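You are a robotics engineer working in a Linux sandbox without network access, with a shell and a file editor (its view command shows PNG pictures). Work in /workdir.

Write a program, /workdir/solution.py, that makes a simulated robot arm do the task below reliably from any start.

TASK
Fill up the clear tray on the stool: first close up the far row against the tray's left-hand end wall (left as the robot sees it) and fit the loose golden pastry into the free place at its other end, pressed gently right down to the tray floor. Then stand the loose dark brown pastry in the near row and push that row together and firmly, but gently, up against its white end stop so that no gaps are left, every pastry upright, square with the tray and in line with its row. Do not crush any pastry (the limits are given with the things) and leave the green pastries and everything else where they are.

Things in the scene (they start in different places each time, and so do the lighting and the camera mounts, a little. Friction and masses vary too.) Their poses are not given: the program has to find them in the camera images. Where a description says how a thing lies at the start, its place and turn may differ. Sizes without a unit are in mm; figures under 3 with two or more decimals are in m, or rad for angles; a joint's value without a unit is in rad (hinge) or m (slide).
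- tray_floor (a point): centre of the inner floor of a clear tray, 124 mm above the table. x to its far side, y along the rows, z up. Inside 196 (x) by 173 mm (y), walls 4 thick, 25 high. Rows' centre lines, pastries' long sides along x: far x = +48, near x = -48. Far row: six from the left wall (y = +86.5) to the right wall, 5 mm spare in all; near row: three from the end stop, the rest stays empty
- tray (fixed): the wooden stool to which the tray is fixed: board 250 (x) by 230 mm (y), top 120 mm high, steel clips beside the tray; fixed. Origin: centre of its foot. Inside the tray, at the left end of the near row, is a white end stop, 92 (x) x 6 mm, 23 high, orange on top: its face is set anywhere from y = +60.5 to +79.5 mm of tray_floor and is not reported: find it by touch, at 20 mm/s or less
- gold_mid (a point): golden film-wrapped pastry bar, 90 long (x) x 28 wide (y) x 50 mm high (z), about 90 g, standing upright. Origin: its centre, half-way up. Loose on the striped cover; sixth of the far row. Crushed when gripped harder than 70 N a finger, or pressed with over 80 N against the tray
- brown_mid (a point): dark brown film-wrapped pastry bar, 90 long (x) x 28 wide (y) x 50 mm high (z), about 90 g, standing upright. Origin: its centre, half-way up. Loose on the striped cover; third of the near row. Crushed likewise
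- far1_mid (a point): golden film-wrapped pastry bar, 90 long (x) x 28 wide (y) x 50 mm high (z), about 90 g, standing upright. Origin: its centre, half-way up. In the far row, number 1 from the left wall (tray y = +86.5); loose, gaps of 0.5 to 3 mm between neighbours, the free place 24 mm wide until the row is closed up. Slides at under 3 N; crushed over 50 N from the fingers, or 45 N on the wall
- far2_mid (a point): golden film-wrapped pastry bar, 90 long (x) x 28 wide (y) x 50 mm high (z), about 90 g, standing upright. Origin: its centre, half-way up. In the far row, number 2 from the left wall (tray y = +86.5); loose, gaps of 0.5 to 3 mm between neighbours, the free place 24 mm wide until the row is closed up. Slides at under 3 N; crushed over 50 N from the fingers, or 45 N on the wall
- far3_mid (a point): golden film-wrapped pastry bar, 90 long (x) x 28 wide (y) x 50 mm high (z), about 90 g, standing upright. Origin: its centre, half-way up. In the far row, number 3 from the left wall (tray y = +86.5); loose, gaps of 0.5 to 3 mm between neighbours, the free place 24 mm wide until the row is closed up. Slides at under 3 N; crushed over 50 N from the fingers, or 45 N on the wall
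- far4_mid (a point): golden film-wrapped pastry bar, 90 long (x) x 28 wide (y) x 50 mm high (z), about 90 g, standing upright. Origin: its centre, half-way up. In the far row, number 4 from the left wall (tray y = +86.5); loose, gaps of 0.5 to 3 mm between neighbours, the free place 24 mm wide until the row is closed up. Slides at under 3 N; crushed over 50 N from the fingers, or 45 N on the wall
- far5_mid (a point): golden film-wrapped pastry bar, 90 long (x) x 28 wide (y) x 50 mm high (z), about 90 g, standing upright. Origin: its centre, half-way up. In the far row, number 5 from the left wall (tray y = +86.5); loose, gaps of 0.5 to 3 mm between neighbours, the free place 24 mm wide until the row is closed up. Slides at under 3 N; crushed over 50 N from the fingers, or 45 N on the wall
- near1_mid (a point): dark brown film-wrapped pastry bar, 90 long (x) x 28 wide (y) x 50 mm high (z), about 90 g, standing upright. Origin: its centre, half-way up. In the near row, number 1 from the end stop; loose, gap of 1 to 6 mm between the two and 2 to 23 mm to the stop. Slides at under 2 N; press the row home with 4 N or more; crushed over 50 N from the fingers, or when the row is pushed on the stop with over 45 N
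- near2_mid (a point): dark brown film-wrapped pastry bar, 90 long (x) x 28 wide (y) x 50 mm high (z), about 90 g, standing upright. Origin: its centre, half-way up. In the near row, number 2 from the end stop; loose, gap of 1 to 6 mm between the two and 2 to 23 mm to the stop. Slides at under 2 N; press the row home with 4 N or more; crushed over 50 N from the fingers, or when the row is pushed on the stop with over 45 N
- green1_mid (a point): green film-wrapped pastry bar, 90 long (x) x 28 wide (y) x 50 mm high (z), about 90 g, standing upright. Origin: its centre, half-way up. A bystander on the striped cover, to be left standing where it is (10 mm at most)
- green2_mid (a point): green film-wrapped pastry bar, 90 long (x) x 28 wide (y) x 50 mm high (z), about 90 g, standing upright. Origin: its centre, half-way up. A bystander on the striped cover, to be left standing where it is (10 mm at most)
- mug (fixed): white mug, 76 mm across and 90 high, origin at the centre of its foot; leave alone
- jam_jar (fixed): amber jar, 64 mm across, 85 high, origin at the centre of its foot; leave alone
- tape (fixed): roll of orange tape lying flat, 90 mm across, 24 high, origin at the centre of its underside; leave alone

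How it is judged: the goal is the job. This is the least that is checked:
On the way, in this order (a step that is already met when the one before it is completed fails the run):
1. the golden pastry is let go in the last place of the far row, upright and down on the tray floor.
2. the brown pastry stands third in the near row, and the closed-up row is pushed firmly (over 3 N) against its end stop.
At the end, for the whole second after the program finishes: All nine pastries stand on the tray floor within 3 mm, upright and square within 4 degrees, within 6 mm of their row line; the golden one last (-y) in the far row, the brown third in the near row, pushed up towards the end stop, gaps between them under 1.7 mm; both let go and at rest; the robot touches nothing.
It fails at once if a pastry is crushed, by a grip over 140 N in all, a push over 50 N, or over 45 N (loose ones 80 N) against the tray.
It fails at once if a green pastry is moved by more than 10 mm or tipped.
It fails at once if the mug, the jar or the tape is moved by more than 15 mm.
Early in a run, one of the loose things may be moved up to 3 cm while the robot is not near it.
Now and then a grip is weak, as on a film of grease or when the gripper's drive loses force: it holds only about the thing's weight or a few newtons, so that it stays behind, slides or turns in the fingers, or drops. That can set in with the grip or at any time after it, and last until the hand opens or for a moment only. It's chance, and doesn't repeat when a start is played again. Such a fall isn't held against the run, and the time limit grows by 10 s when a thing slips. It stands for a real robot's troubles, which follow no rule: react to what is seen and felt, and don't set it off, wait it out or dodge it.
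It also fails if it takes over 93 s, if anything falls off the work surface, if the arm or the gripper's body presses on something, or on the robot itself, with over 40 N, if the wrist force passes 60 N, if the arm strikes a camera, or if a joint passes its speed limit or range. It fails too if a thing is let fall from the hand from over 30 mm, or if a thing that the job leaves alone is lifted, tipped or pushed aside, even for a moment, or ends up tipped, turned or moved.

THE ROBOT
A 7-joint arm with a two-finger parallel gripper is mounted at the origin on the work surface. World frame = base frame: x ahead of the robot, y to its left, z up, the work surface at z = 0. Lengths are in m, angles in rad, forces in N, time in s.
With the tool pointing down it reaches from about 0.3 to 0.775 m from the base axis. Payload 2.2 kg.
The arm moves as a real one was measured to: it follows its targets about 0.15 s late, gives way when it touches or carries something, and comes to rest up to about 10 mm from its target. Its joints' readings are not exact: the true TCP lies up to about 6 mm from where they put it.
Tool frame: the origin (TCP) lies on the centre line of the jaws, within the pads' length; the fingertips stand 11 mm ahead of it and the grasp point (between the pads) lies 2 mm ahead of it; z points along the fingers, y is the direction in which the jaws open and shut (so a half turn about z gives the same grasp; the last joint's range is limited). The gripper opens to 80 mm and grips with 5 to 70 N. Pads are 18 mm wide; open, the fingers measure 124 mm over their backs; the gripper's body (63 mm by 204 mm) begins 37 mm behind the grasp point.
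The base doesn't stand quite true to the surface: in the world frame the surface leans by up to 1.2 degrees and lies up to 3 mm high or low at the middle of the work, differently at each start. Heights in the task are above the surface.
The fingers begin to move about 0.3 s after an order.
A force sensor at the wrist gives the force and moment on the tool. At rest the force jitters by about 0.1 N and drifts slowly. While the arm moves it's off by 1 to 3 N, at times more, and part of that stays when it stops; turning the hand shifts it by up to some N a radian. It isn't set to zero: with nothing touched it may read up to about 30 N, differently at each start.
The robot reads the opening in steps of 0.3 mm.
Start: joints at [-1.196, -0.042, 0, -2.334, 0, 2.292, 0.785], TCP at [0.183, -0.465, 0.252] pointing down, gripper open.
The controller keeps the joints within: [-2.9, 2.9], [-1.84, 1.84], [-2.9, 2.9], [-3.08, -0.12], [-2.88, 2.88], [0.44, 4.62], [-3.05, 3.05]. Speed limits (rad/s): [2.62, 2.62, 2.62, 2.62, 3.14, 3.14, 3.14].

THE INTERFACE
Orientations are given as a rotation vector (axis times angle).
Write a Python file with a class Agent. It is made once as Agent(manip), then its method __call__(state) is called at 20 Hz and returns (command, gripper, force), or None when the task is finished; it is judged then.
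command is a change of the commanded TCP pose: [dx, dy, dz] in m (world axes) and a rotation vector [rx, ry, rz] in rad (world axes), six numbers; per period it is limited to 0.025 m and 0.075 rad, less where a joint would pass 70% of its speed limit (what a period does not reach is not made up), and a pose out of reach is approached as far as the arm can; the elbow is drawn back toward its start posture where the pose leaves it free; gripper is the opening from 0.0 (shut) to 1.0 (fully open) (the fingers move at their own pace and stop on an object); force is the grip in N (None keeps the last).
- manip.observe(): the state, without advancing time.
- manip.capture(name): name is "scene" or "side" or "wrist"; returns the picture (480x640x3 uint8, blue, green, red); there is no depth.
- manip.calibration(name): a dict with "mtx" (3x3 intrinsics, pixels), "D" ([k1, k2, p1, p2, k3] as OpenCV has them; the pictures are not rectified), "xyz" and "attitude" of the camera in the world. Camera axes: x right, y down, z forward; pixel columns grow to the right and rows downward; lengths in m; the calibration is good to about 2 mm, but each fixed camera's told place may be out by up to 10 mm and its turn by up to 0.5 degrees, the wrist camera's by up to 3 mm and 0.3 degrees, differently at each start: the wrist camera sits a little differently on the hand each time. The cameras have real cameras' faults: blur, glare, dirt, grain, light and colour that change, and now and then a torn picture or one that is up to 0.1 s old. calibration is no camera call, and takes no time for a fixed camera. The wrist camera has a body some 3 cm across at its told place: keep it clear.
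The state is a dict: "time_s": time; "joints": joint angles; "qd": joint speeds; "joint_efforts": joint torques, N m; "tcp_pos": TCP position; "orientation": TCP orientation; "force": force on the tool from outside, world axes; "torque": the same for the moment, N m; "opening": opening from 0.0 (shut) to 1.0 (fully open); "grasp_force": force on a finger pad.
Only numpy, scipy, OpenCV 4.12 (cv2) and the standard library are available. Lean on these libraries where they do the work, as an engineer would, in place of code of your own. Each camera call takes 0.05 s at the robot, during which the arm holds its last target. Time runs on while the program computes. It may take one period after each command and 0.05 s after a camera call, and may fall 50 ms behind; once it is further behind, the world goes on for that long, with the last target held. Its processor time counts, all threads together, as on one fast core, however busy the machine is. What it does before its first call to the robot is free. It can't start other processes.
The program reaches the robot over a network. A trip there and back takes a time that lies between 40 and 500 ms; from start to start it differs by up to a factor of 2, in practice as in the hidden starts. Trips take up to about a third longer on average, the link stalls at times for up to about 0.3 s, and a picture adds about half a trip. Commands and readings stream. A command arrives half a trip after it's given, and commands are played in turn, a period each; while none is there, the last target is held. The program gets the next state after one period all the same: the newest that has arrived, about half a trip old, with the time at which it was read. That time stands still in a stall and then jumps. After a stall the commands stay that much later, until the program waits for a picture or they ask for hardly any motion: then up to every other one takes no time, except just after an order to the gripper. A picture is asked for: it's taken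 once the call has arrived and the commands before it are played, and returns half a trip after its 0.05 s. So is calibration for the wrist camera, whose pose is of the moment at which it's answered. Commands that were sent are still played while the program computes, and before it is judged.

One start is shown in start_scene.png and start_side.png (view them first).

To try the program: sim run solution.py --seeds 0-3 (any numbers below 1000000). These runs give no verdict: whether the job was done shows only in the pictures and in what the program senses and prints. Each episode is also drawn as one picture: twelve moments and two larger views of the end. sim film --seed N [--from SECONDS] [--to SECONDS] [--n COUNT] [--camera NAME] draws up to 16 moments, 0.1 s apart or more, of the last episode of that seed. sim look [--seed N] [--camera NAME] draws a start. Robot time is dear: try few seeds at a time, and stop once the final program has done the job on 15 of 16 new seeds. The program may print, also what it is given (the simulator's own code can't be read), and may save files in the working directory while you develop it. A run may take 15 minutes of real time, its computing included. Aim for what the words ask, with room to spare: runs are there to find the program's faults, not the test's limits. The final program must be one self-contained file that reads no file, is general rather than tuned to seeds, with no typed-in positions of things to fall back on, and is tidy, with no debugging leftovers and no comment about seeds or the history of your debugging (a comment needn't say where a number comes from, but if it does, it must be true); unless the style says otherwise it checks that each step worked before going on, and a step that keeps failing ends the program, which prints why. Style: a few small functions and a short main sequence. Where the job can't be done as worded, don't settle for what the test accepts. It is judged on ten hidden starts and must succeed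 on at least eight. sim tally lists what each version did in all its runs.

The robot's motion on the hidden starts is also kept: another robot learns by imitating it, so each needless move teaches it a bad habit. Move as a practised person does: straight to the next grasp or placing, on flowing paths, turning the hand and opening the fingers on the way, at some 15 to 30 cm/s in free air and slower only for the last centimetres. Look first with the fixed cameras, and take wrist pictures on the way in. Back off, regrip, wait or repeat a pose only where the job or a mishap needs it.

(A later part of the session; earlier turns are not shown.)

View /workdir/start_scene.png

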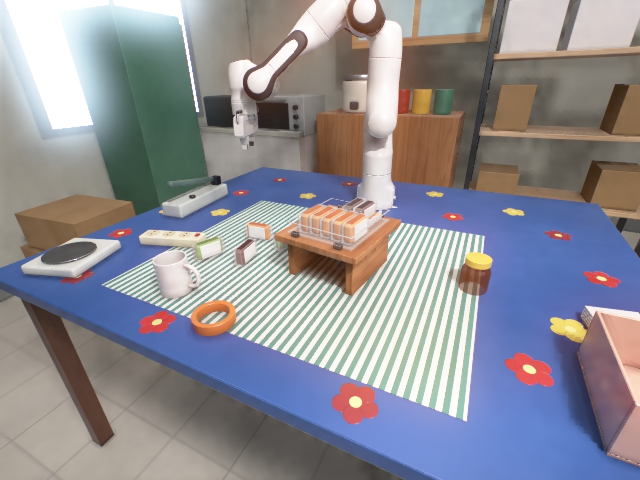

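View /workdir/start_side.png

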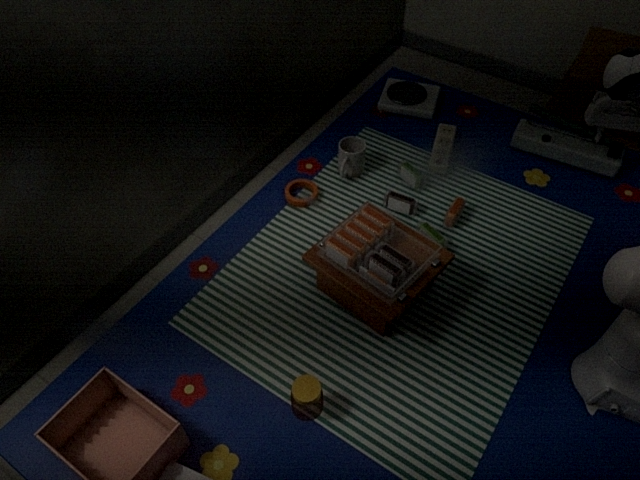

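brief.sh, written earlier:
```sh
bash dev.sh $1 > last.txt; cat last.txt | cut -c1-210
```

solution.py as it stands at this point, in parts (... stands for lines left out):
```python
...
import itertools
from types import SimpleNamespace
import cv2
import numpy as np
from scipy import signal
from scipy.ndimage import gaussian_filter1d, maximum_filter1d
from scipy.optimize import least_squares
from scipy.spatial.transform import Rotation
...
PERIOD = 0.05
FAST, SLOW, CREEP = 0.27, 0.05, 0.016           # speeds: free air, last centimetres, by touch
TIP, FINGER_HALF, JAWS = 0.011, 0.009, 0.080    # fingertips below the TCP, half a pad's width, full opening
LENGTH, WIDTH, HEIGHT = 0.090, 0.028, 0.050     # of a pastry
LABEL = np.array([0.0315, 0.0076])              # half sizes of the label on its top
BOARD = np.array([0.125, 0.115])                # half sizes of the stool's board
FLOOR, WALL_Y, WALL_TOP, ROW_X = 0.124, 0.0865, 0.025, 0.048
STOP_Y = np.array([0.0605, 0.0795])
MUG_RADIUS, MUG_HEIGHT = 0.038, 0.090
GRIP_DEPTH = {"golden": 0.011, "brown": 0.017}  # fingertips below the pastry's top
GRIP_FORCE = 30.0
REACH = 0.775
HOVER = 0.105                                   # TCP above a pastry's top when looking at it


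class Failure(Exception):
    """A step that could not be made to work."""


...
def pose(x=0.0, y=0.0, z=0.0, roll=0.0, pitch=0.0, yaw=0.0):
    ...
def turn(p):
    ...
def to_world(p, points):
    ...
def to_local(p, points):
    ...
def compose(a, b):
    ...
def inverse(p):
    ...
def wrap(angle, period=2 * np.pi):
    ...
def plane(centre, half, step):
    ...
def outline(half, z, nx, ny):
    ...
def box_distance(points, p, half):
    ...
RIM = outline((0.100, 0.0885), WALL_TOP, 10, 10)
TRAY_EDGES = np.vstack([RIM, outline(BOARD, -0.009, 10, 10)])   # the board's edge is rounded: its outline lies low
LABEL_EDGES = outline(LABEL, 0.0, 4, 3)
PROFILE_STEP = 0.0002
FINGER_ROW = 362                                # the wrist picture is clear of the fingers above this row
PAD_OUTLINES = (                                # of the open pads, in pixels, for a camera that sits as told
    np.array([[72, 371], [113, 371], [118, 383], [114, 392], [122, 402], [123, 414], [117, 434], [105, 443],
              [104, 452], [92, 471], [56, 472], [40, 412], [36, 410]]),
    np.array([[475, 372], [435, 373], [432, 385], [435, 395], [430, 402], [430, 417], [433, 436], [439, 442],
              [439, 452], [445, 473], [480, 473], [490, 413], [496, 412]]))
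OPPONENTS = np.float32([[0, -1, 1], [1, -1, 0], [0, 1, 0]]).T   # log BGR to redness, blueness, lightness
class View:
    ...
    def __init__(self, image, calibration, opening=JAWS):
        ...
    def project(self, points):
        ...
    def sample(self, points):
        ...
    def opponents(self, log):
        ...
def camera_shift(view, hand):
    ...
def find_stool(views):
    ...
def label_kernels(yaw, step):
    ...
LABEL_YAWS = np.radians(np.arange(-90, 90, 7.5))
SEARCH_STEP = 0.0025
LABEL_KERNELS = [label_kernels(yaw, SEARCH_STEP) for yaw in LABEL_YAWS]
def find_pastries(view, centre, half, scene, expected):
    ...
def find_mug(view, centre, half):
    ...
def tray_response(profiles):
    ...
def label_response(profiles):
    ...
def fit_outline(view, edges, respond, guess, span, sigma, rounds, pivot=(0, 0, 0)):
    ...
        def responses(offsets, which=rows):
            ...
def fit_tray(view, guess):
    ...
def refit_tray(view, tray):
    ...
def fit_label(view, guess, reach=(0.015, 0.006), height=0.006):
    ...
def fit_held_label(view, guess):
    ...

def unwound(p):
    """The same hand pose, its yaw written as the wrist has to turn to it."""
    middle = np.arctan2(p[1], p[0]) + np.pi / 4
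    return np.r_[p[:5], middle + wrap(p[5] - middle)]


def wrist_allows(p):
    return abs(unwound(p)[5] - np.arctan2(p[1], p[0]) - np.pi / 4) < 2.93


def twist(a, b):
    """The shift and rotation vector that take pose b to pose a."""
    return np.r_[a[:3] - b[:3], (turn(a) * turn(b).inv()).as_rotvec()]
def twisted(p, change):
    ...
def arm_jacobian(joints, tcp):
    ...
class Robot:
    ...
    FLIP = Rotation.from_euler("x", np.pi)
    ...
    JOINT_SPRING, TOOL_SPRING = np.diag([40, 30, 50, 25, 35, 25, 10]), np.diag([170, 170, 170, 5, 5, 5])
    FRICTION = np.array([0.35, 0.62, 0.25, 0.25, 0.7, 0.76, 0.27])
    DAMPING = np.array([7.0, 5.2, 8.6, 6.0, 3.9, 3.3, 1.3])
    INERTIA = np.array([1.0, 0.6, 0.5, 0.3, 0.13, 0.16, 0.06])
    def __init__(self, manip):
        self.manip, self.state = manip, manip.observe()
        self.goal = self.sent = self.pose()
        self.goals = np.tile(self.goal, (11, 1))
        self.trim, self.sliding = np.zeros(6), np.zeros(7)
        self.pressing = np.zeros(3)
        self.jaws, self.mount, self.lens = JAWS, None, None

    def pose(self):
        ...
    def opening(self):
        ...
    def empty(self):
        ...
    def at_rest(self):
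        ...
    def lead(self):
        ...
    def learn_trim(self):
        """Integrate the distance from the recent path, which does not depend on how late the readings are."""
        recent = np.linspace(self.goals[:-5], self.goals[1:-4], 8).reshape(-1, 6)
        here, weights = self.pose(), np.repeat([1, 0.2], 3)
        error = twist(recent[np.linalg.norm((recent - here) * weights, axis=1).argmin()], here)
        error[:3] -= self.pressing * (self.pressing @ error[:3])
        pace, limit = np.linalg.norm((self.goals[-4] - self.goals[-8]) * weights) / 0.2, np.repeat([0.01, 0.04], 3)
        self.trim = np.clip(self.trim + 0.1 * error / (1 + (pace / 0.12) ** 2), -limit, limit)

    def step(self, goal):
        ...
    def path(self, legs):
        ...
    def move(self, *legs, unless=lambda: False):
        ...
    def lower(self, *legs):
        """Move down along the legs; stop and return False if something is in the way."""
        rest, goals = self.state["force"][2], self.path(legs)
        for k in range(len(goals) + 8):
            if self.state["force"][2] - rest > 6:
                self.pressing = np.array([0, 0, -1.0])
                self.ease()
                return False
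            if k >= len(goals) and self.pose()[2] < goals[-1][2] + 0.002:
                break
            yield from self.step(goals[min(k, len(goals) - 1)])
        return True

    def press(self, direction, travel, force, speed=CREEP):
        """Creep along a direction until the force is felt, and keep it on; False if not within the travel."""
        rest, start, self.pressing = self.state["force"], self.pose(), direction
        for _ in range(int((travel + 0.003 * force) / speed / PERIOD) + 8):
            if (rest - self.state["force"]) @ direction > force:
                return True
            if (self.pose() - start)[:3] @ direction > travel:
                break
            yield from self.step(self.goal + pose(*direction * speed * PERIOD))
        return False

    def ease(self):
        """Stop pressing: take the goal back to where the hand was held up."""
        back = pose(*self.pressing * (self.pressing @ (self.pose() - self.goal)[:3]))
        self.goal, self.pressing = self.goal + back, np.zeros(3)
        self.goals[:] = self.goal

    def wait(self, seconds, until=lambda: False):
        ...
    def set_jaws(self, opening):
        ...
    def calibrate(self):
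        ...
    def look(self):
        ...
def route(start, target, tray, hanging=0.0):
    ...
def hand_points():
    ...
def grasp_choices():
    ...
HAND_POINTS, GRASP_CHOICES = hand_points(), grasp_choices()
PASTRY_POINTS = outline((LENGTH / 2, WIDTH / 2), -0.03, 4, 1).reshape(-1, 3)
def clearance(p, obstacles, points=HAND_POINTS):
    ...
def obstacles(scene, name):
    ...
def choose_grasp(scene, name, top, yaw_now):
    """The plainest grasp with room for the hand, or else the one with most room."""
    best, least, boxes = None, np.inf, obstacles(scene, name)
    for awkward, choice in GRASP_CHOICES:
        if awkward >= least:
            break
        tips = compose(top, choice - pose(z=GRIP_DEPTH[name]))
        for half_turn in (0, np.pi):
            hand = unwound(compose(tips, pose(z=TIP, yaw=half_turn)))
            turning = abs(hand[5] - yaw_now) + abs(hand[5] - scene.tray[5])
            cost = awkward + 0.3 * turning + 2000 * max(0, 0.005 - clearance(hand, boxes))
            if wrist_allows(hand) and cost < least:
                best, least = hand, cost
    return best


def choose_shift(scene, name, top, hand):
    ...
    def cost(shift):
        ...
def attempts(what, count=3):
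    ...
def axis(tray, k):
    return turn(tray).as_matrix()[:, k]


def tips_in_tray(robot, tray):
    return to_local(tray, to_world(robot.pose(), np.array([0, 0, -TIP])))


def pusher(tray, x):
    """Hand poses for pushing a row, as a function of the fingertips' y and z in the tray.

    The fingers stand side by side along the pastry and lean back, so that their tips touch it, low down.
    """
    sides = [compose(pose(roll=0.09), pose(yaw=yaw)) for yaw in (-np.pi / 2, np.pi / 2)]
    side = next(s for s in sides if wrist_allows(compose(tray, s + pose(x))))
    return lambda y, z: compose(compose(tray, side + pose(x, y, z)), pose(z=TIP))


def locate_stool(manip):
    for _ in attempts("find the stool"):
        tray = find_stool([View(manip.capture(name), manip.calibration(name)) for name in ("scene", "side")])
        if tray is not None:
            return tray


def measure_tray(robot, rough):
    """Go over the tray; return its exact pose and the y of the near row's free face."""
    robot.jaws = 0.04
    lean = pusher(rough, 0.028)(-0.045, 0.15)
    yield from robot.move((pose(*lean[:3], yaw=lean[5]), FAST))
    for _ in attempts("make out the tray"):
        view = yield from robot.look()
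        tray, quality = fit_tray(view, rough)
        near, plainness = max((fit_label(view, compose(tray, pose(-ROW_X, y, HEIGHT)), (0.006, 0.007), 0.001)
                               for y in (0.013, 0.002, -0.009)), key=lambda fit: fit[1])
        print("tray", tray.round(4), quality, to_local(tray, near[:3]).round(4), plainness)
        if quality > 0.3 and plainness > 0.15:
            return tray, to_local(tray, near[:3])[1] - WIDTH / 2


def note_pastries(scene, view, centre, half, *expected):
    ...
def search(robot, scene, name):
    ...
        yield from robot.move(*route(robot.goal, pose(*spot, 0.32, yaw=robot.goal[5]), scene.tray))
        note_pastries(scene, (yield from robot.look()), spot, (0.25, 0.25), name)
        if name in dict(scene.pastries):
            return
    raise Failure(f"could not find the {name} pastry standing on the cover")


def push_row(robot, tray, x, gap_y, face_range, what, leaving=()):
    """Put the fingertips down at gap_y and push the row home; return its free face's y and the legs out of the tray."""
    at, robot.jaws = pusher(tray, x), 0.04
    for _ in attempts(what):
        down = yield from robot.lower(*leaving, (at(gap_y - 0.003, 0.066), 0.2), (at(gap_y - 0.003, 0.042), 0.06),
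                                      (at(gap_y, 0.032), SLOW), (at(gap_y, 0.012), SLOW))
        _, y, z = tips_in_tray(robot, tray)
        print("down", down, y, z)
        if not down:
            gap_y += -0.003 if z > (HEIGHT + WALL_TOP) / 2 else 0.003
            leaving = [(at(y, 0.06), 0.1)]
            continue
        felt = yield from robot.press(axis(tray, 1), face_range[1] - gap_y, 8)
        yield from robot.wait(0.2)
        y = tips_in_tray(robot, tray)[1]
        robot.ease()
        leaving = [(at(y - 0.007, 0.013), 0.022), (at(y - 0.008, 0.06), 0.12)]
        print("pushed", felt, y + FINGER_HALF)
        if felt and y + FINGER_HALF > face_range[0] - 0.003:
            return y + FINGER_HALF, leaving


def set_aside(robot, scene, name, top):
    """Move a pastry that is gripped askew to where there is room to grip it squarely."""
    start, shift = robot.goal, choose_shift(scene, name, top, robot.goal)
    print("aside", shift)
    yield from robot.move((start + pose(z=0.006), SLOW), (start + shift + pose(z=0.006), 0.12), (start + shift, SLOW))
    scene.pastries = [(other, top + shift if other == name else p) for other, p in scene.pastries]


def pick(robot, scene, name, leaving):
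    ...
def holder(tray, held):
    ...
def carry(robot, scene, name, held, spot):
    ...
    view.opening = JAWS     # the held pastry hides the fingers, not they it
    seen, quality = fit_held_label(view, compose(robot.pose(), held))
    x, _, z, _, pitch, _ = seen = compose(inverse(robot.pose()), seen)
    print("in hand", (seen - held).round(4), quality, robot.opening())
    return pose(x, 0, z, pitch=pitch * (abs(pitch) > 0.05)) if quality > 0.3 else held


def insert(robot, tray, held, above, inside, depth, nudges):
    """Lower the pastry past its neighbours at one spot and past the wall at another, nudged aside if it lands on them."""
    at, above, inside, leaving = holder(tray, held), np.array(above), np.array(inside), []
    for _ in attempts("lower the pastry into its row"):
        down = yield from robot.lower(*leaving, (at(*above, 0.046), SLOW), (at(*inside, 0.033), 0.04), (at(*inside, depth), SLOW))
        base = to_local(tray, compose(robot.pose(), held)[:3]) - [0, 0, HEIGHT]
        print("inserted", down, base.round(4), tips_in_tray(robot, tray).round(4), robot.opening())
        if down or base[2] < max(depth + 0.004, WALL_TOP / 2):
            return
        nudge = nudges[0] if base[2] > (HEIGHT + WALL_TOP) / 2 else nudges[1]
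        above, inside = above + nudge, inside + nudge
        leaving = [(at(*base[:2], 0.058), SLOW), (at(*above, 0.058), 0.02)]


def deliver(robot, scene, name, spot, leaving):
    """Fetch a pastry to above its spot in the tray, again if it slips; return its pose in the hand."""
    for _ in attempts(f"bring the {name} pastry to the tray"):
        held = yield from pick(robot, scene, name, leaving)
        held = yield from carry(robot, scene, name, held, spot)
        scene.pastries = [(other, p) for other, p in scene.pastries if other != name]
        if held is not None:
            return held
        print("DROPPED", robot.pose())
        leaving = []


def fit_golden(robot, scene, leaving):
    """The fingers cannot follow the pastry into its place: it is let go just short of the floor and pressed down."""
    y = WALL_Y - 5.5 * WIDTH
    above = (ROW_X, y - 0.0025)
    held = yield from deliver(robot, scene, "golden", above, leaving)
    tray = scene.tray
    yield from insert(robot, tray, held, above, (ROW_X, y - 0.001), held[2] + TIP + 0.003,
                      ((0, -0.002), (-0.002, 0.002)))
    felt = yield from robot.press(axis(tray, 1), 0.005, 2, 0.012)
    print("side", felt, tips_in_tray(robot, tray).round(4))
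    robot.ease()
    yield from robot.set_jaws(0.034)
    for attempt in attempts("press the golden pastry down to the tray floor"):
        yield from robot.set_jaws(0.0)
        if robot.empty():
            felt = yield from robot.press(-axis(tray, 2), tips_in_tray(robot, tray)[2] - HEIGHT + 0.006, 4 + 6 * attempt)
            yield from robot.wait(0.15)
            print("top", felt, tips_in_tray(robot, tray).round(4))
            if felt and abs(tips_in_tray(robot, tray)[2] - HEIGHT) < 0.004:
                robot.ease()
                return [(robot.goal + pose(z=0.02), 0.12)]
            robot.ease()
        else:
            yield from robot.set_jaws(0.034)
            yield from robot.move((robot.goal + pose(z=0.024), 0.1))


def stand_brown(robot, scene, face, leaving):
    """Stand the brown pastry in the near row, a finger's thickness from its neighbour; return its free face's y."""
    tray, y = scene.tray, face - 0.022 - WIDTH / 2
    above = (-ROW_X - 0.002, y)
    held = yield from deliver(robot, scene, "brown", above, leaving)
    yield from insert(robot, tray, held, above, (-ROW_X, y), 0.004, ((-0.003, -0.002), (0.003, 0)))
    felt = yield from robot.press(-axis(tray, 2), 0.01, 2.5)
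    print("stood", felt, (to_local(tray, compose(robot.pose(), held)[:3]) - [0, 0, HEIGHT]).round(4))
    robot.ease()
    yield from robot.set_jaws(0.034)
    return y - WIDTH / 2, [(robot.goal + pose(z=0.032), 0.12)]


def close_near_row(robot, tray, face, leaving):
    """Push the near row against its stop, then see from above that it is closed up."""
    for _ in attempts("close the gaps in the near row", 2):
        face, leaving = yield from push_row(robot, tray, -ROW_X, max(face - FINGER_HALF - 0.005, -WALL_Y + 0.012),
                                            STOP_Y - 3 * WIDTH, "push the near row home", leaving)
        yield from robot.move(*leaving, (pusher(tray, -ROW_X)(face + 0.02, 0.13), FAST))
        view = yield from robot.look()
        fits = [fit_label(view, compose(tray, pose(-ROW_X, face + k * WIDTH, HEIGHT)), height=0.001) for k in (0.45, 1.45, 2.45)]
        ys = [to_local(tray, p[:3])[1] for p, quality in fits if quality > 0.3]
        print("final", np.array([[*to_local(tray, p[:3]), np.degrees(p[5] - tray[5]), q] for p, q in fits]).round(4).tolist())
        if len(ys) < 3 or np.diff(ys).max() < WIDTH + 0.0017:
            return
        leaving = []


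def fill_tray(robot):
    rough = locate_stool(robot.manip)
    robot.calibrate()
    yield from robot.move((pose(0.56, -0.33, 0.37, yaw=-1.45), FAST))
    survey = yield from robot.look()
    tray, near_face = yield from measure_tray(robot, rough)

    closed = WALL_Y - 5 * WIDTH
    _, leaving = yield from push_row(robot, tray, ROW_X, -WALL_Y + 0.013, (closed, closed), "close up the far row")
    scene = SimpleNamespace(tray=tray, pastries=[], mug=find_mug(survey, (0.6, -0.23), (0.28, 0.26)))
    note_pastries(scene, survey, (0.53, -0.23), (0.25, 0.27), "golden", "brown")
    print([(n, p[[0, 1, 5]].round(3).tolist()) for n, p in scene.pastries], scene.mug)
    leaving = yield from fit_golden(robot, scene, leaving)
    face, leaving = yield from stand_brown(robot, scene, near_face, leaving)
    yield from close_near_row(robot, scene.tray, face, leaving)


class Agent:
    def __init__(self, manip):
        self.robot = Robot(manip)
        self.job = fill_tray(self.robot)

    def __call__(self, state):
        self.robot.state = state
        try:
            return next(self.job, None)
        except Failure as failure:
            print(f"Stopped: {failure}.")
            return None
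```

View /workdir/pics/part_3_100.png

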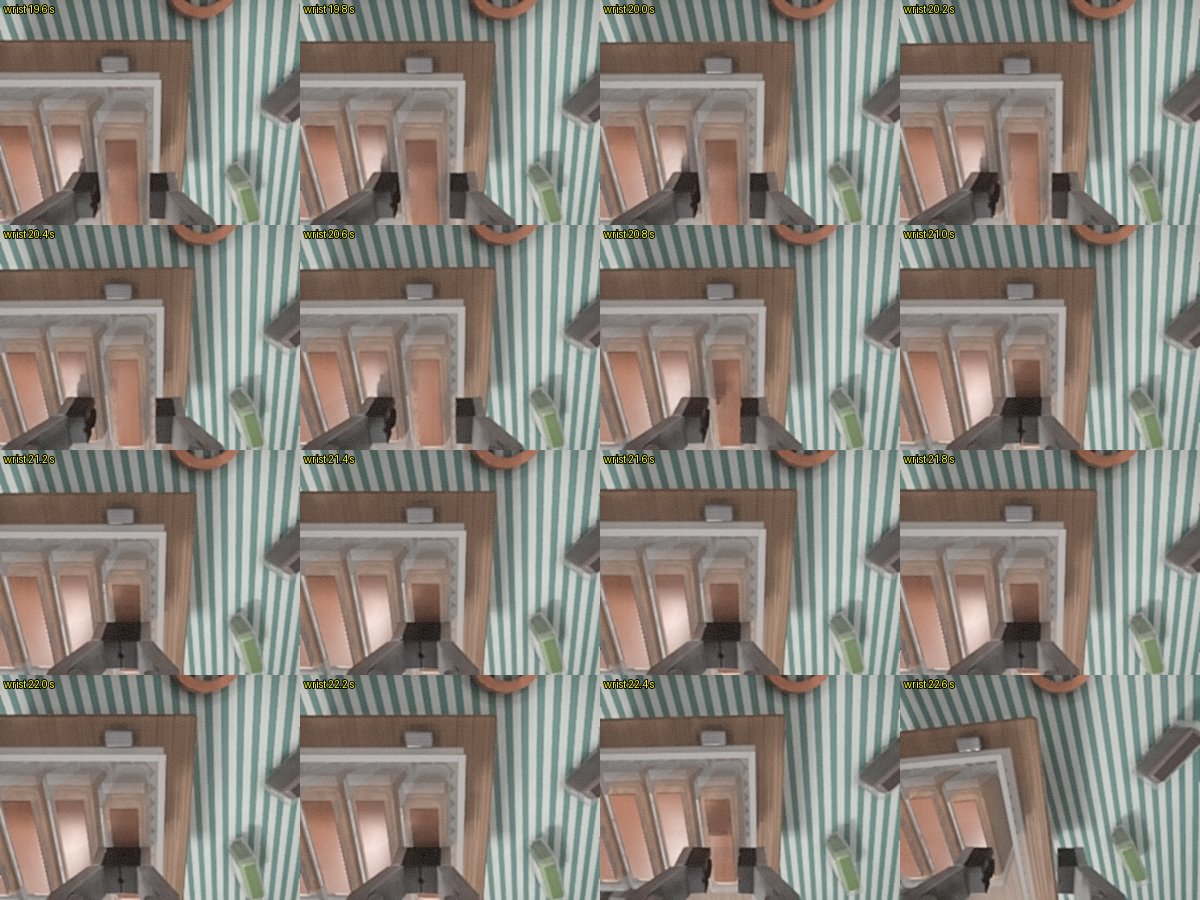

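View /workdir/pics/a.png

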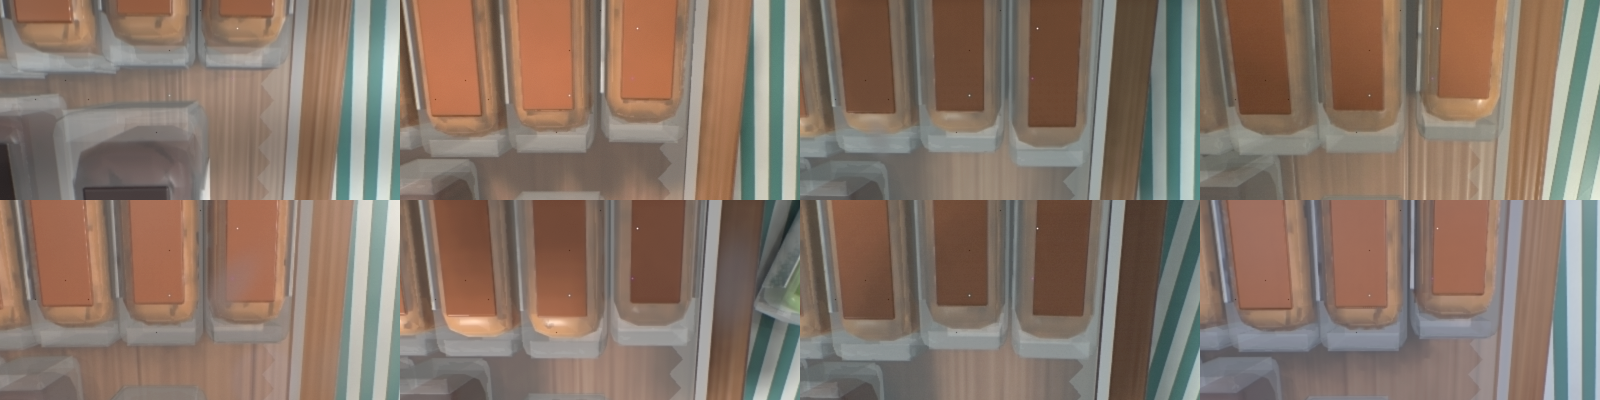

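```bash
cd /workdir && cat > ed.py <<'E'
s=open('solution.py').read()
def rep(a,b):
    global s
    assert s.count(a)==1,a
    s=s.replace(a,b)
rep('''def wrist_allows(p):
    return abs(unwound(p)[5] - np.arctan2(p[1], p[0]) - np.pi / 4) < 2.93''','''def wrist_allows(p, margin=0.0):
    return abs(unwound(p)[5] - np.arctan2(p[1], p[0]) - np.pi / 4) < 2.93 - margin''')
rep("self.pressing = np.zeros(3)\n        self.jaws","self.blocked = np.zeros((3, 3))         # projects on the directions in which the hand is pressing\n        self.jaws")
rep("error[:3] -= self.pressing * (self.pressing @ error[:3])","error[:3] -= self.blocked @ error[:3]")
rep("self.pressing = np.array([0, 0, -1.0])","self.blocked[2, 2] = 1")
rep('''        rest, start, self.pressing = self.state["force"], self.pose(), direction
''','''        rest, start = self.state["force"], self.pose()
        self.blocked += np.outer(direction, direction - self.blocked @ direction)
''')
rep('''        back = pose(*self.pressing * (self.pressing @ (self.pose() - self.goal)[:3]))
        self.goal, self.pressing = self.goal + back, np.zeros(3)
        self.goals[:] = self.goal''','''        self.goal = self.goal + pose(*self.blocked @ (self.pose() - self.goal)[:3])
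        self.goals[:], self.blocked[:] = self.goal, 0''')
rep("def press(self, direction, travel, force, speed=CREEP):","def press(self, direction, travel, force):")
rep("/ speed / PERIOD) + 8","/ CREEP / PERIOD) + 8")
rep("direction * speed * PERIOD","direction * CREEP * PERIOD")
rep('''            turning = abs(hand[5] - yaw_now) + abs(hand[5] - scene.tray[5])
            cost = awkward + 0.3 * turning +''','''            turning = 1.2 * abs(hand[5] - yaw_now) + abs(hand[5] - scene.tray[5])
            cost = awkward + turning +''')
rep('''        if awkward >= least:
''','''        if awkward + abs(yaw_now - scene.tray[5]) >= least:
''')
a=s.index('def pusher('); b=s.index('def locate_stool')
s=s[:a]+'''def pusher(tray, x, yaw_now, margin=0.0):
    """Hand poses for pushing a row, as a function of the fingertips' y and z in the tray.

    The fingers stand side by side along the pastry and lean back, so that their tips touch it, low down.
    """
    sides = [compose(pose(roll=0.09), pose(yaw=yaw)) for yaw in (-np.pi / 2, np.pi / 2)]
    side = min((s for s in sides if wrist_allows(compose(tray, s + pose(x, -x)), margin)),
               key=lambda s: abs(tray[5] + s[5] - yaw_now))
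    return lambda y, z: compose(compose(tray, side + pose(x, y, z)), pose(z=TIP))


'''+s[b:]
rep('''    lean = pusher(rough, 0.028)(-0.045, 0.15)
    yield from robot.move((pose(*lean[:3], yaw=lean[5]), FAST))
''','''    yaw = pusher(rough, ROW_X, robot.goal[5], margin=0.08)(0, 0)[5]
    yield from robot.move((pose(*to_world(rough, np.array([0.028, -0.045, 0.16])), yaw=yaw), FAST))
''')
a=s.index('def push_row('); b=s.index('def set_aside')
s=s[:a]+'''def push_row(robot, tray, x, gap_y, free_run, face_range, what, leaving=()):
    """Put the fingertips down at gap_y and push the row home, briskly over its free run and then by touch.

    Returns the y of the row's free face and the legs that lead out of the tray.
    """
    at, robot.jaws = pusher(tray, x, robot.goal[5]), 0.04
    for _ in attempts(what):
        down = yield from robot.lower(*leaving, (at(gap_y - 0.003, 0.066), 0.2), (at(gap_y - 0.003, 0.042), 0.06),
                                      (at(gap_y, 0.032), SLOW), (at(gap_y, 0.012), SLOW), (at(gap_y + free_run, 0.012), 0.04))
        _, y, z = tips_in_tray(robot, tray)
        print("down", down, y, z)
        if not down:
            gap_y += -0.003 if z > (HEIGHT + WALL_TOP) / 2 else 0.003
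            leaving = [(at(y, 0.06), 0.1)]
            continue
        felt = yield from robot.press(axis(tray, 1), face_range[1] - y, 8)
        yield from robot.wait(0.2)
        y = tips_in_tray(robot, tray)[1]
        robot.ease()
        leaving = [(at(y - 0.007, 0.013), 0.022), (at(y - 0.008, 0.06), 0.12)]
        print("pushed", felt, y + FINGER_HALF)
        if felt and y + FINGER_HALF > face_range[0] - 0.003:
            return y + FINGER_HALF, leaving


'''+s[b:]
a=s.index('def insert('); b=s.index('class Agent')
s=s[:a]+'''def insert(robot, tray, held, above, inside, depth, nudges):
    """Lower the pastry past its neighbours at one spot and past the wall at another, nudged aside if it lands on them."""
    at, above, inside = holder(tray, held), np.array(above), np.array(inside)
    legs = [(at(*above, 0.046), SLOW), (at(*inside, 0.035), 0.04)]
    for _ in attempts("lower the pastry into its row", 4):
        if robot.empty():
            return
        down = yield from robot.lower(*legs, (at(*inside, depth), SLOW))
        x, y, z = to_local(tray, compose(robot.pose(), held)[:3]) - [0, 0, HEIGHT]
        print("inserted", down, x, y, z, tips_in_tray(robot, tray).round(4), robot.opening())
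        if down or robot.empty() or z < max(depth + 0.003, 0.017):
            return
        on_row = z > (HEIGHT + WALL_TOP) / 2
        above, inside = (above + nudges[0], inside) if on_row else (above, inside + nudges[1])
        yield from robot.move((at(x, y, z + 0.007), SLOW), (at(*(above if on_row else inside), z + 0.007), CREEP))
        yield from robot.wait(0.4)
        legs = [(at(*above, 0.046), SLOW), (at(*inside, 0.035), 0.04)] if on_row else []


def deliver(robot, scene, name, spot, leaving):
    """Fetch a pastry to above its spot in the tray, again if it slips on the way; return its pose in the hand."""
    for _ in attempts(f"bring the {name} pastry to the tray"):
        held = yield from pick(robot, scene, name, leaving)
        held = yield from carry(robot, scene, name, held, spot)
        scene.pastries = [(other, p) for other, p in scene.pastries if other != name]
        if held is not None:
            return held
        print("DROPPED", robot.pose())
        leaving = []


def fit_golden(robot, scene, leaving):
    """The fingers cannot follow the pastry into its place: it is let go just short of the floor and pressed down."""
    x, y = ROW_X - 0.001, WALL_Y - 5.5 * WIDTH
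    held = yield from deliver(robot, scene, "golden", (x, y - 0.0005), leaving)
    tray = scene.tray
    yield from insert(robot, tray, held, (x, y - 0.0005), (x, y + 0.0007), held[2] + TIP + 0.004, ((0, -0.002), (-0.001, 0.0015)))
    yield from robot.set_jaws(0.034)
    for attempt in attempts("press the golden pastry down to the tray floor", 4):
        robot.jaws = 0.0
        yield from robot.move((holder(tray, pose(z=-TIP))(x, y - 0.004, tips_in_tray(robot, tray)[2] - HEIGHT), SLOW))
        yield from robot.wait(0.8, lambda: robot.opening() < 0.004 or robot.state["grasp_force"] > 20)
        if not robot.empty():       # it has stuck high up, between the fingers
            yield from robot.set_jaws(0.04)
            yield from robot.move((robot.goal + pose(z=0.024), 0.1))
            continue
        felt = yield from robot.press(-axis(tray, 2), tips_in_tray(robot, tray)[2] - HEIGHT + 0.006, 3 + 5 * attempt)
        print("top", felt, tips_in_tray(robot, tray).round(4))
        if felt and abs(tips_in_tray(robot, tray)[2] - HEIGHT) < 0.004:
            felt = yield from robot.press(axis(tray, 1), 0.004, 5)      # snug it up to its neighbour
            print("snug", felt, tips_in_tray(robot, tray).round(4))
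            robot.ease()
            return [(robot.goal + pose(z=0.025), 0.12)]
        robot.ease()


def stand_brown(robot, scene, face, leaving):
    """Stand the brown pastry in the near row, a finger's thickness from its neighbour; return its free face's y."""
    tray, x, y = scene.tray, -ROW_X - 0.001, face - FINGER_ROOM - WIDTH / 2
    held = yield from deliver(robot, scene, "brown", (x - 0.001, y), leaving)
    yield from insert(robot, tray, held, (x - 0.001, y), (x, y), 0.004, ((-0.003, -0.002), (0.003, 0)))
    if not robot.empty():
        felt = yield from robot.press(-axis(tray, 2), 0.01, 2.5)
        print("stood", felt, (to_local(tray, compose(robot.pose(), held)[:3]) - [0, 0, HEIGHT]).round(4))
        robot.ease()
        yield from robot.set_jaws(0.034)
    return y - WIDTH / 2, [(robot.goal + pose(z=0.035), 0.12)]


def faults(view, tray, face):
    """What the picture shows to be wrong with the near row and the golden pastry."""
    places = [(-ROW_X, face + k * WIDTH) for k in (0.42, 1.42, 2.42)] + [(ROW_X, WALL_Y - 5.5 * WIDTH)]
    fits = [fit_label(view, compose(tray, pose(*place, HEIGHT)), (0.012, 0.006), 0.001) for place in places]
    x, y, _, _, _, yaw = np.transpose([compose(inverse(tray), p) for p, _ in fits])
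    print("final", x, y, np.degrees(yaw), [round(float(q), 2) for _, q in fits])
    p5 = fit_label(view, compose(tray, pose(ROW_X, -0.0375, HEIGHT)), (0.012, 0.006), 0.001)[0]; print("gap", to_local(tray, p5[:3])[1] - y[3] - WIDTH)
    checks = {"a pastry is not upright in its place": min(quality for _, quality in fits) < 0.15,
              "a pastry is askew": abs(yaw).max() > np.radians(3.5),
              "a pastry is out of line": abs(abs(x) - ROW_X).max() > 0.006,
              "there is a gap in the near row": np.diff(y[:3]).max() > WIDTH + 0.0017}
    return [fault for fault, found in checks.items() if found]


def close_near_row(robot, tray, face, leaving):
    """Push the near row against its stop, then see from above that all is as it should be."""
    for attempt in range(2):
        gap_y = max(face - FINGER_HALF - 0.005, -WALL_Y + 0.012)
        face, leaving = yield from push_row(robot, tray, -ROW_X, gap_y, 0 if attempt else FINGER_ROOM,
                                            STOP_Y - 3 * WIDTH, "push the near row home", leaving)
        yaw = robot.goal[5]
        above = to_world(tray, np.array([0.0, -0.025 + 0.02 * np.sin(tray[5] - yaw), 0.16]))
        yield from robot.move(*leaving, (pose(*above, yaw=yaw), FAST))
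        wrong = faults((yield from robot.look()), tray, face)
        if not wrong:
            return
        leaving = []
    raise Failure(" and ".join(wrong))


def fill_tray(robot):
    rough = locate_stool(robot.manip)
    robot.calibrate()
    yield from robot.move((pose(0.56, -0.33, 0.37, yaw=-1.45), FAST))
    survey = yield from robot.look()
    tray, near_face = yield from measure_tray(robot, rough)

    closed = WALL_Y - 5 * WIDTH
    _, leaving = yield from push_row(robot, tray, ROW_X, -WALL_Y + 0.013, 0, (closed, closed), "close up the far row")
    scene = SimpleNamespace(tray=tray, pastries=[], mug=find_mug(survey, (0.6, -0.23), (0.28, 0.26)))
    note_pastries(scene, survey, (0.53, -0.23), (0.25, 0.27), "golden", "brown")
    print([(n, p[[0, 1, 5]].round(3).tolist()) for n, p in scene.pastries], scene.mug)
    leaving = yield from fit_golden(robot, scene, leaving)
    face, leaving = yield from stand_brown(robot, scene, near_face, leaving)
    yield from close_near_row(robot, scene.tray, face, leaving)


'''+s[b:]
rep("REACH = 0.775\n","FINGER_ROOM = 0.022                             # needed beside a pastry to let go of it\nREACH = 0.775\n")
open('solution.py','w').write(s)
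E
python3 ed.py; bash brief.sh 101,104,105,106,107 | grep -v -e label -e grasp -e "held True"
```

```text
seed 101: ran (43.2 s, 0.68 s of it while the program computed)
  peaks: {'wrist_N': 11.18, 'joint_speed': 0.38}
  printed:
    5.88 tray [ 0.5526  0.2611  0.1225 -0.0064 -0.0123  0.058 ] 0.4745 [-0.0475  0.0124  0.05  ] 0.4645
    7.92 down True -0.0737 0.0138
    9.97 pushed True -0.05
    9.97 [('golden', [0.53, -0.278, -0.131]), ('green', [0.428, -0.262, -0.131]), ('green', [0.468, -0.1, 0.131]), ('brown', [0.592, -0.178, 0.131])] [ 0.705 -0.185  0.09   0.     0.     0.   ]
    18.75 refit [-0.002  -0.0007  0.    ] -0.0022 0.3693
    18.75 in hand [-0.0016  0.0004 -0.0014  0.0002 -0.0102  0.0087] 0.6488 0.0276
    20.25 inserted True 0.0471 -0.0679 0.0141 [ 0.049  -0.068   0.0547] 0.0276
    21.85 top True [ 0.0455 -0.0723  0.0507]
    22.40 snug False [ 0.0448 -0.0673  0.0509]
    29.85 in hand [ 0.0007  0.0001  0.0017  0.     -0.0022 -0.0005] 0.5924 0.0276
    31.65 inserted True -0.0494 -0.0381 0.0054 [-0.0499 -0.0382  0.0379] 0.0276
    32.25 stood True [-0.0488 -0.0378 -0.0007]
    36.40 down True -0.0445 0.0133
    39.35 pushed True -0.003
    41.78 final [-0.0458 -0.0466 -0.0469  0.0527] [ 0.0072  0.0354  0.0622 -0.0665] [ 0.6796 -0.906  -1.8356 -0.6585] [0.62, 0.55, 0.29, 0.42]
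    41.78 gap -0.0001
    41.78 key 1.2421
seed 104: ran (40.68 s, 0.68 s of it while the program computed)
  peaks: {'wrist_N': 11.0, 'joint_speed': 0.31}
  printed:
    5.19 tray [ 0.5704  0.0845  0.1276 -0.0022 -0.001  -0.1082] 0.4786 [-0.0473  0.0136  0.0482] 0.5334
    7.28 down True -0.0729 0.0137
    9.28 pushed True -0.0496
    9.28 [('golden', [0.523, -0.2, -1.571]), ('green', [0.435, -0.32, 0.262]), ('green', [0.622, -0.18, 0.131]), ('brown', [0.59, -0.292, 0.393])] [ 0.792 -0.254  0.09   0.     0.     0.   ]
    17.08 refit [ 0.0001  0.0001 -0.    ] -0.0007 0.3366
    17.08 in hand [-0.0045  0.0001 -0.0022 -0.      0.0125  0.0023] 0.6583 0.0276
    18.63 inserted True 0.0469 -0.0669 0.0111 [ 0.0512 -0.067   0.0542] 0.0276
    20.38 top True [ 0.045  -0.0714  0.0486]
    20.83 snug False [ 0.045  -0.0671  0.0486]
    26.38 DIP 9.6533 27.6343
    28.34 in hand [ 0.0038 -0.     -0.0016 -0.      0.0083 -0.0033] 0.7129 0.0276
    30.09 inserted True -0.0494 -0.0371 0.0052 [-0.0536 -0.0372  0.0401] 0.0276
    30.64 stood True [-0.0488 -0.0366 -0.0001]
    34.79 down True -0.0429 0.0131
    37.24 pushed True -0.0093
    39.26 final [-0.0475 -0.0471 -0.0462  0.0525] [-0.0001  0.0293  0.0568 -0.0682] [-0.307  -0.1583 -0.1943 -0.7212] [0.65, 0.56, 0.65, 0.53]
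    39.26 gap -0.0003
    39.26 key 1.2499
seed 105: ran (41.63 s, 0.65 s of it while the program computed)
  peaks: {'wrist_N': 10.71, 'joint_speed': 0.3}
  printed:
    5.33 tray [ 0.556   0.1835  0.1303 -0.0067 -0.0027  0.0262] 0.5147 [-0.0483  0.012   0.0498] 0.4033
    7.37 down True -0.0732 0.013
    9.42 pushed True -0.0491
    9.42 [('golden', [0.552, -0.098, -1.309]), ('green', [0.575, -0.28, -0.262]), ('green', [0.47, -0.322, 0.131]), ('brown', [0.538, -0.228, -0.262])] [ 0.729 -0.248  0.09   0.     0.     0.   ]
    17.73 refit [-0.001  0.001 -0.   ] 0.0017 0.3918
    17.73 in hand [-0.0045  0.0001 -0.0019  0.     -0.0058  0.009 ] 0.6593 0.0276
    19.27 inserted True 0.0474 -0.0678 0.0124 [ 0.053  -0.0679  0.0545] 0.0276
    20.98 top True [ 0.0452 -0.0716  0.0496]
    21.52 snug False [ 0.045  -0.0665  0.0497]
    29.18 in hand [-0.0009  0.0004 -0.001   0.0001 -0.003   0.0107] 0.7721 0.0276
    30.98 inserted True -0.0497 -0.0383 0.0057 [-0.0606 -0.0382  0.0405] 0.0276
    31.68 stood True [-0.0489 -0.0382 -0.0018]
    35.83 down True -0.0453 0.0134
    38.13 pushed True -0.0134
    40.22 final [-0.0453 -0.0481 -0.0482  0.0537] [-0.0036  0.0245  0.0521 -0.0674] [ 0.1965 -0.5497  0.1333  0.1214] [0.66, 0.56, 0.6, 0.41]
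    40.22 gap -0.0001
    40.22 key 1.2250
seed 106: ran (50.38 s, 0.92 s of it while the program computed)
  peaks: {'wrist_N': 11.74, 'joint_speed': 0.31}
  printed:
    5.31 tray [ 0.584   0.0717  0.1256 -0.0022 -0.0096  0.0074] 0.5502 [-0.0481  0.0111  0.0498] 0.3571
    7.33 down True -0.0731 0.0138
    9.28 pushed True -0.0492
    9.28 [('golden', [0.508, -0.258, -1.047]), ('green', [0.643, -0.325, -0.131]), ('green', [0.415, -0.153, -0.131]), ('brown', [0.503, -0.182, -1.309])] [ 0.789 -0.227  0.09   0.     0.     0.   ]
    17.08 refit [-0.0013  0.0009  0.    ] 0.0039 0.3527
    17.08 in hand [-0.0025  0.0002  0.0006 -0.0001  0.0011 -0.002 ] 0.6256 0.0276
    18.58 inserted True 0.0472 -0.0672 0.0166 [ 0.05   -0.0673  0.0544] 0.0276
    20.23 top True [ 0.0447 -0.0721  0.0503]
    20.58 snug True [ 0.0449 -0.0716  0.0501]
    31.67 in hand [-0.0014 -0.0001  0.0036 -0.0002  0.0005 -0.0115] 0.6095 0.0276
    33.62 inserted True -0.0497 -0.0392 0.0059 [-0.0483 -0.0392  0.0352] 0.0276
    34.27 stood True [-0.0489 -0.0388 -0.0006]
    38.42 down True -0.0459 0.0131
    41.67 pushed True -0.001
    43.63 final [-0.0475 -0.0478 -0.0611  0.0502] [ 0.0088  0.0371  0.0639 -0.0693] [ 0.1087 -0.0217 -0.111   0.1268] [0.47, 0.43, 0.29, 0.44]
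    43.63 gap 0.0
    45.60 down True -0.0139 0.011
    46.80 pushed True -0.0009
    48.97 final [-0.0435 -0.0475 -0.0507  0.0504] [ 0.0086  0.0374  0.058  -0.069 ] [-0.453   0.3111  0.3084  0.4337] [0.47, 0.46, 0.29, 0.45]
    48.97 gap -0.0002
    48.97 key 1.2051
seed 107: ran (39.59 s, 0.67 s of it while the program computed)
  peaks: {'wrist_N': 10.67, 'joint_speed': 0.31}
  printed:
    4.79 tray [ 0.5039  0.053   0.1271 -0.003  -0.0001  0.1051] 0.5069 [-0.0492  0.0123  0.0499] 0.3511
    6.82 down True -0.072 0.0109
    8.82 pushed True -0.0487
    8.82 [('golden', [0.668, -0.21, 1.309]), ('green', [0.59, -0.3, -0.131]), ('green', [0.445, -0.308, -0.131]), ('brown', [0.568, -0.182, -0.524])] [ 0.78  -0.167  0.09   0.     0.     0.   ]
    17.10 refit [-0.0008  0.0013 -0.    ] 0.0037 0.3919
    17.10 in hand [-0.0031 -0.0002  0.0029  0.      0.0013  0.0029] 0.649 0.0276
    18.60 inserted True 0.0464 -0.0672 0.0187 [ 0.0495 -0.0673  0.055 ] 0.0276
    20.25 top True [ 0.0449 -0.0715  0.0505]
    20.75 snug False [ 0.0466 -0.0656  0.0506]
    27.44 in hand [-0.0044  0.0006 -0.003   0.      0.0048  0.0031] 0.6384 0.0276
    29.09 inserted True -0.0489 -0.0377 0.0043 [-0.0448 -0.0376  0.0419] 0.0276
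    29.74 stood True [-0.049  -0.0378 -0.0043]
    33.89 down True -0.0449 0.012
    36.34 pushed True -0.0099
    38.17 final [-0.0445 -0.0481 -0.0463  0.05  ] [-0.0006  0.0267  0.0549 -0.0685] [0.4842 0.0357 0.0354 0.2092] [0.67, 0.44, 0.53, 0.59]
    38.17 gap 0.0
    38.17 key 1.2445
5 run
```

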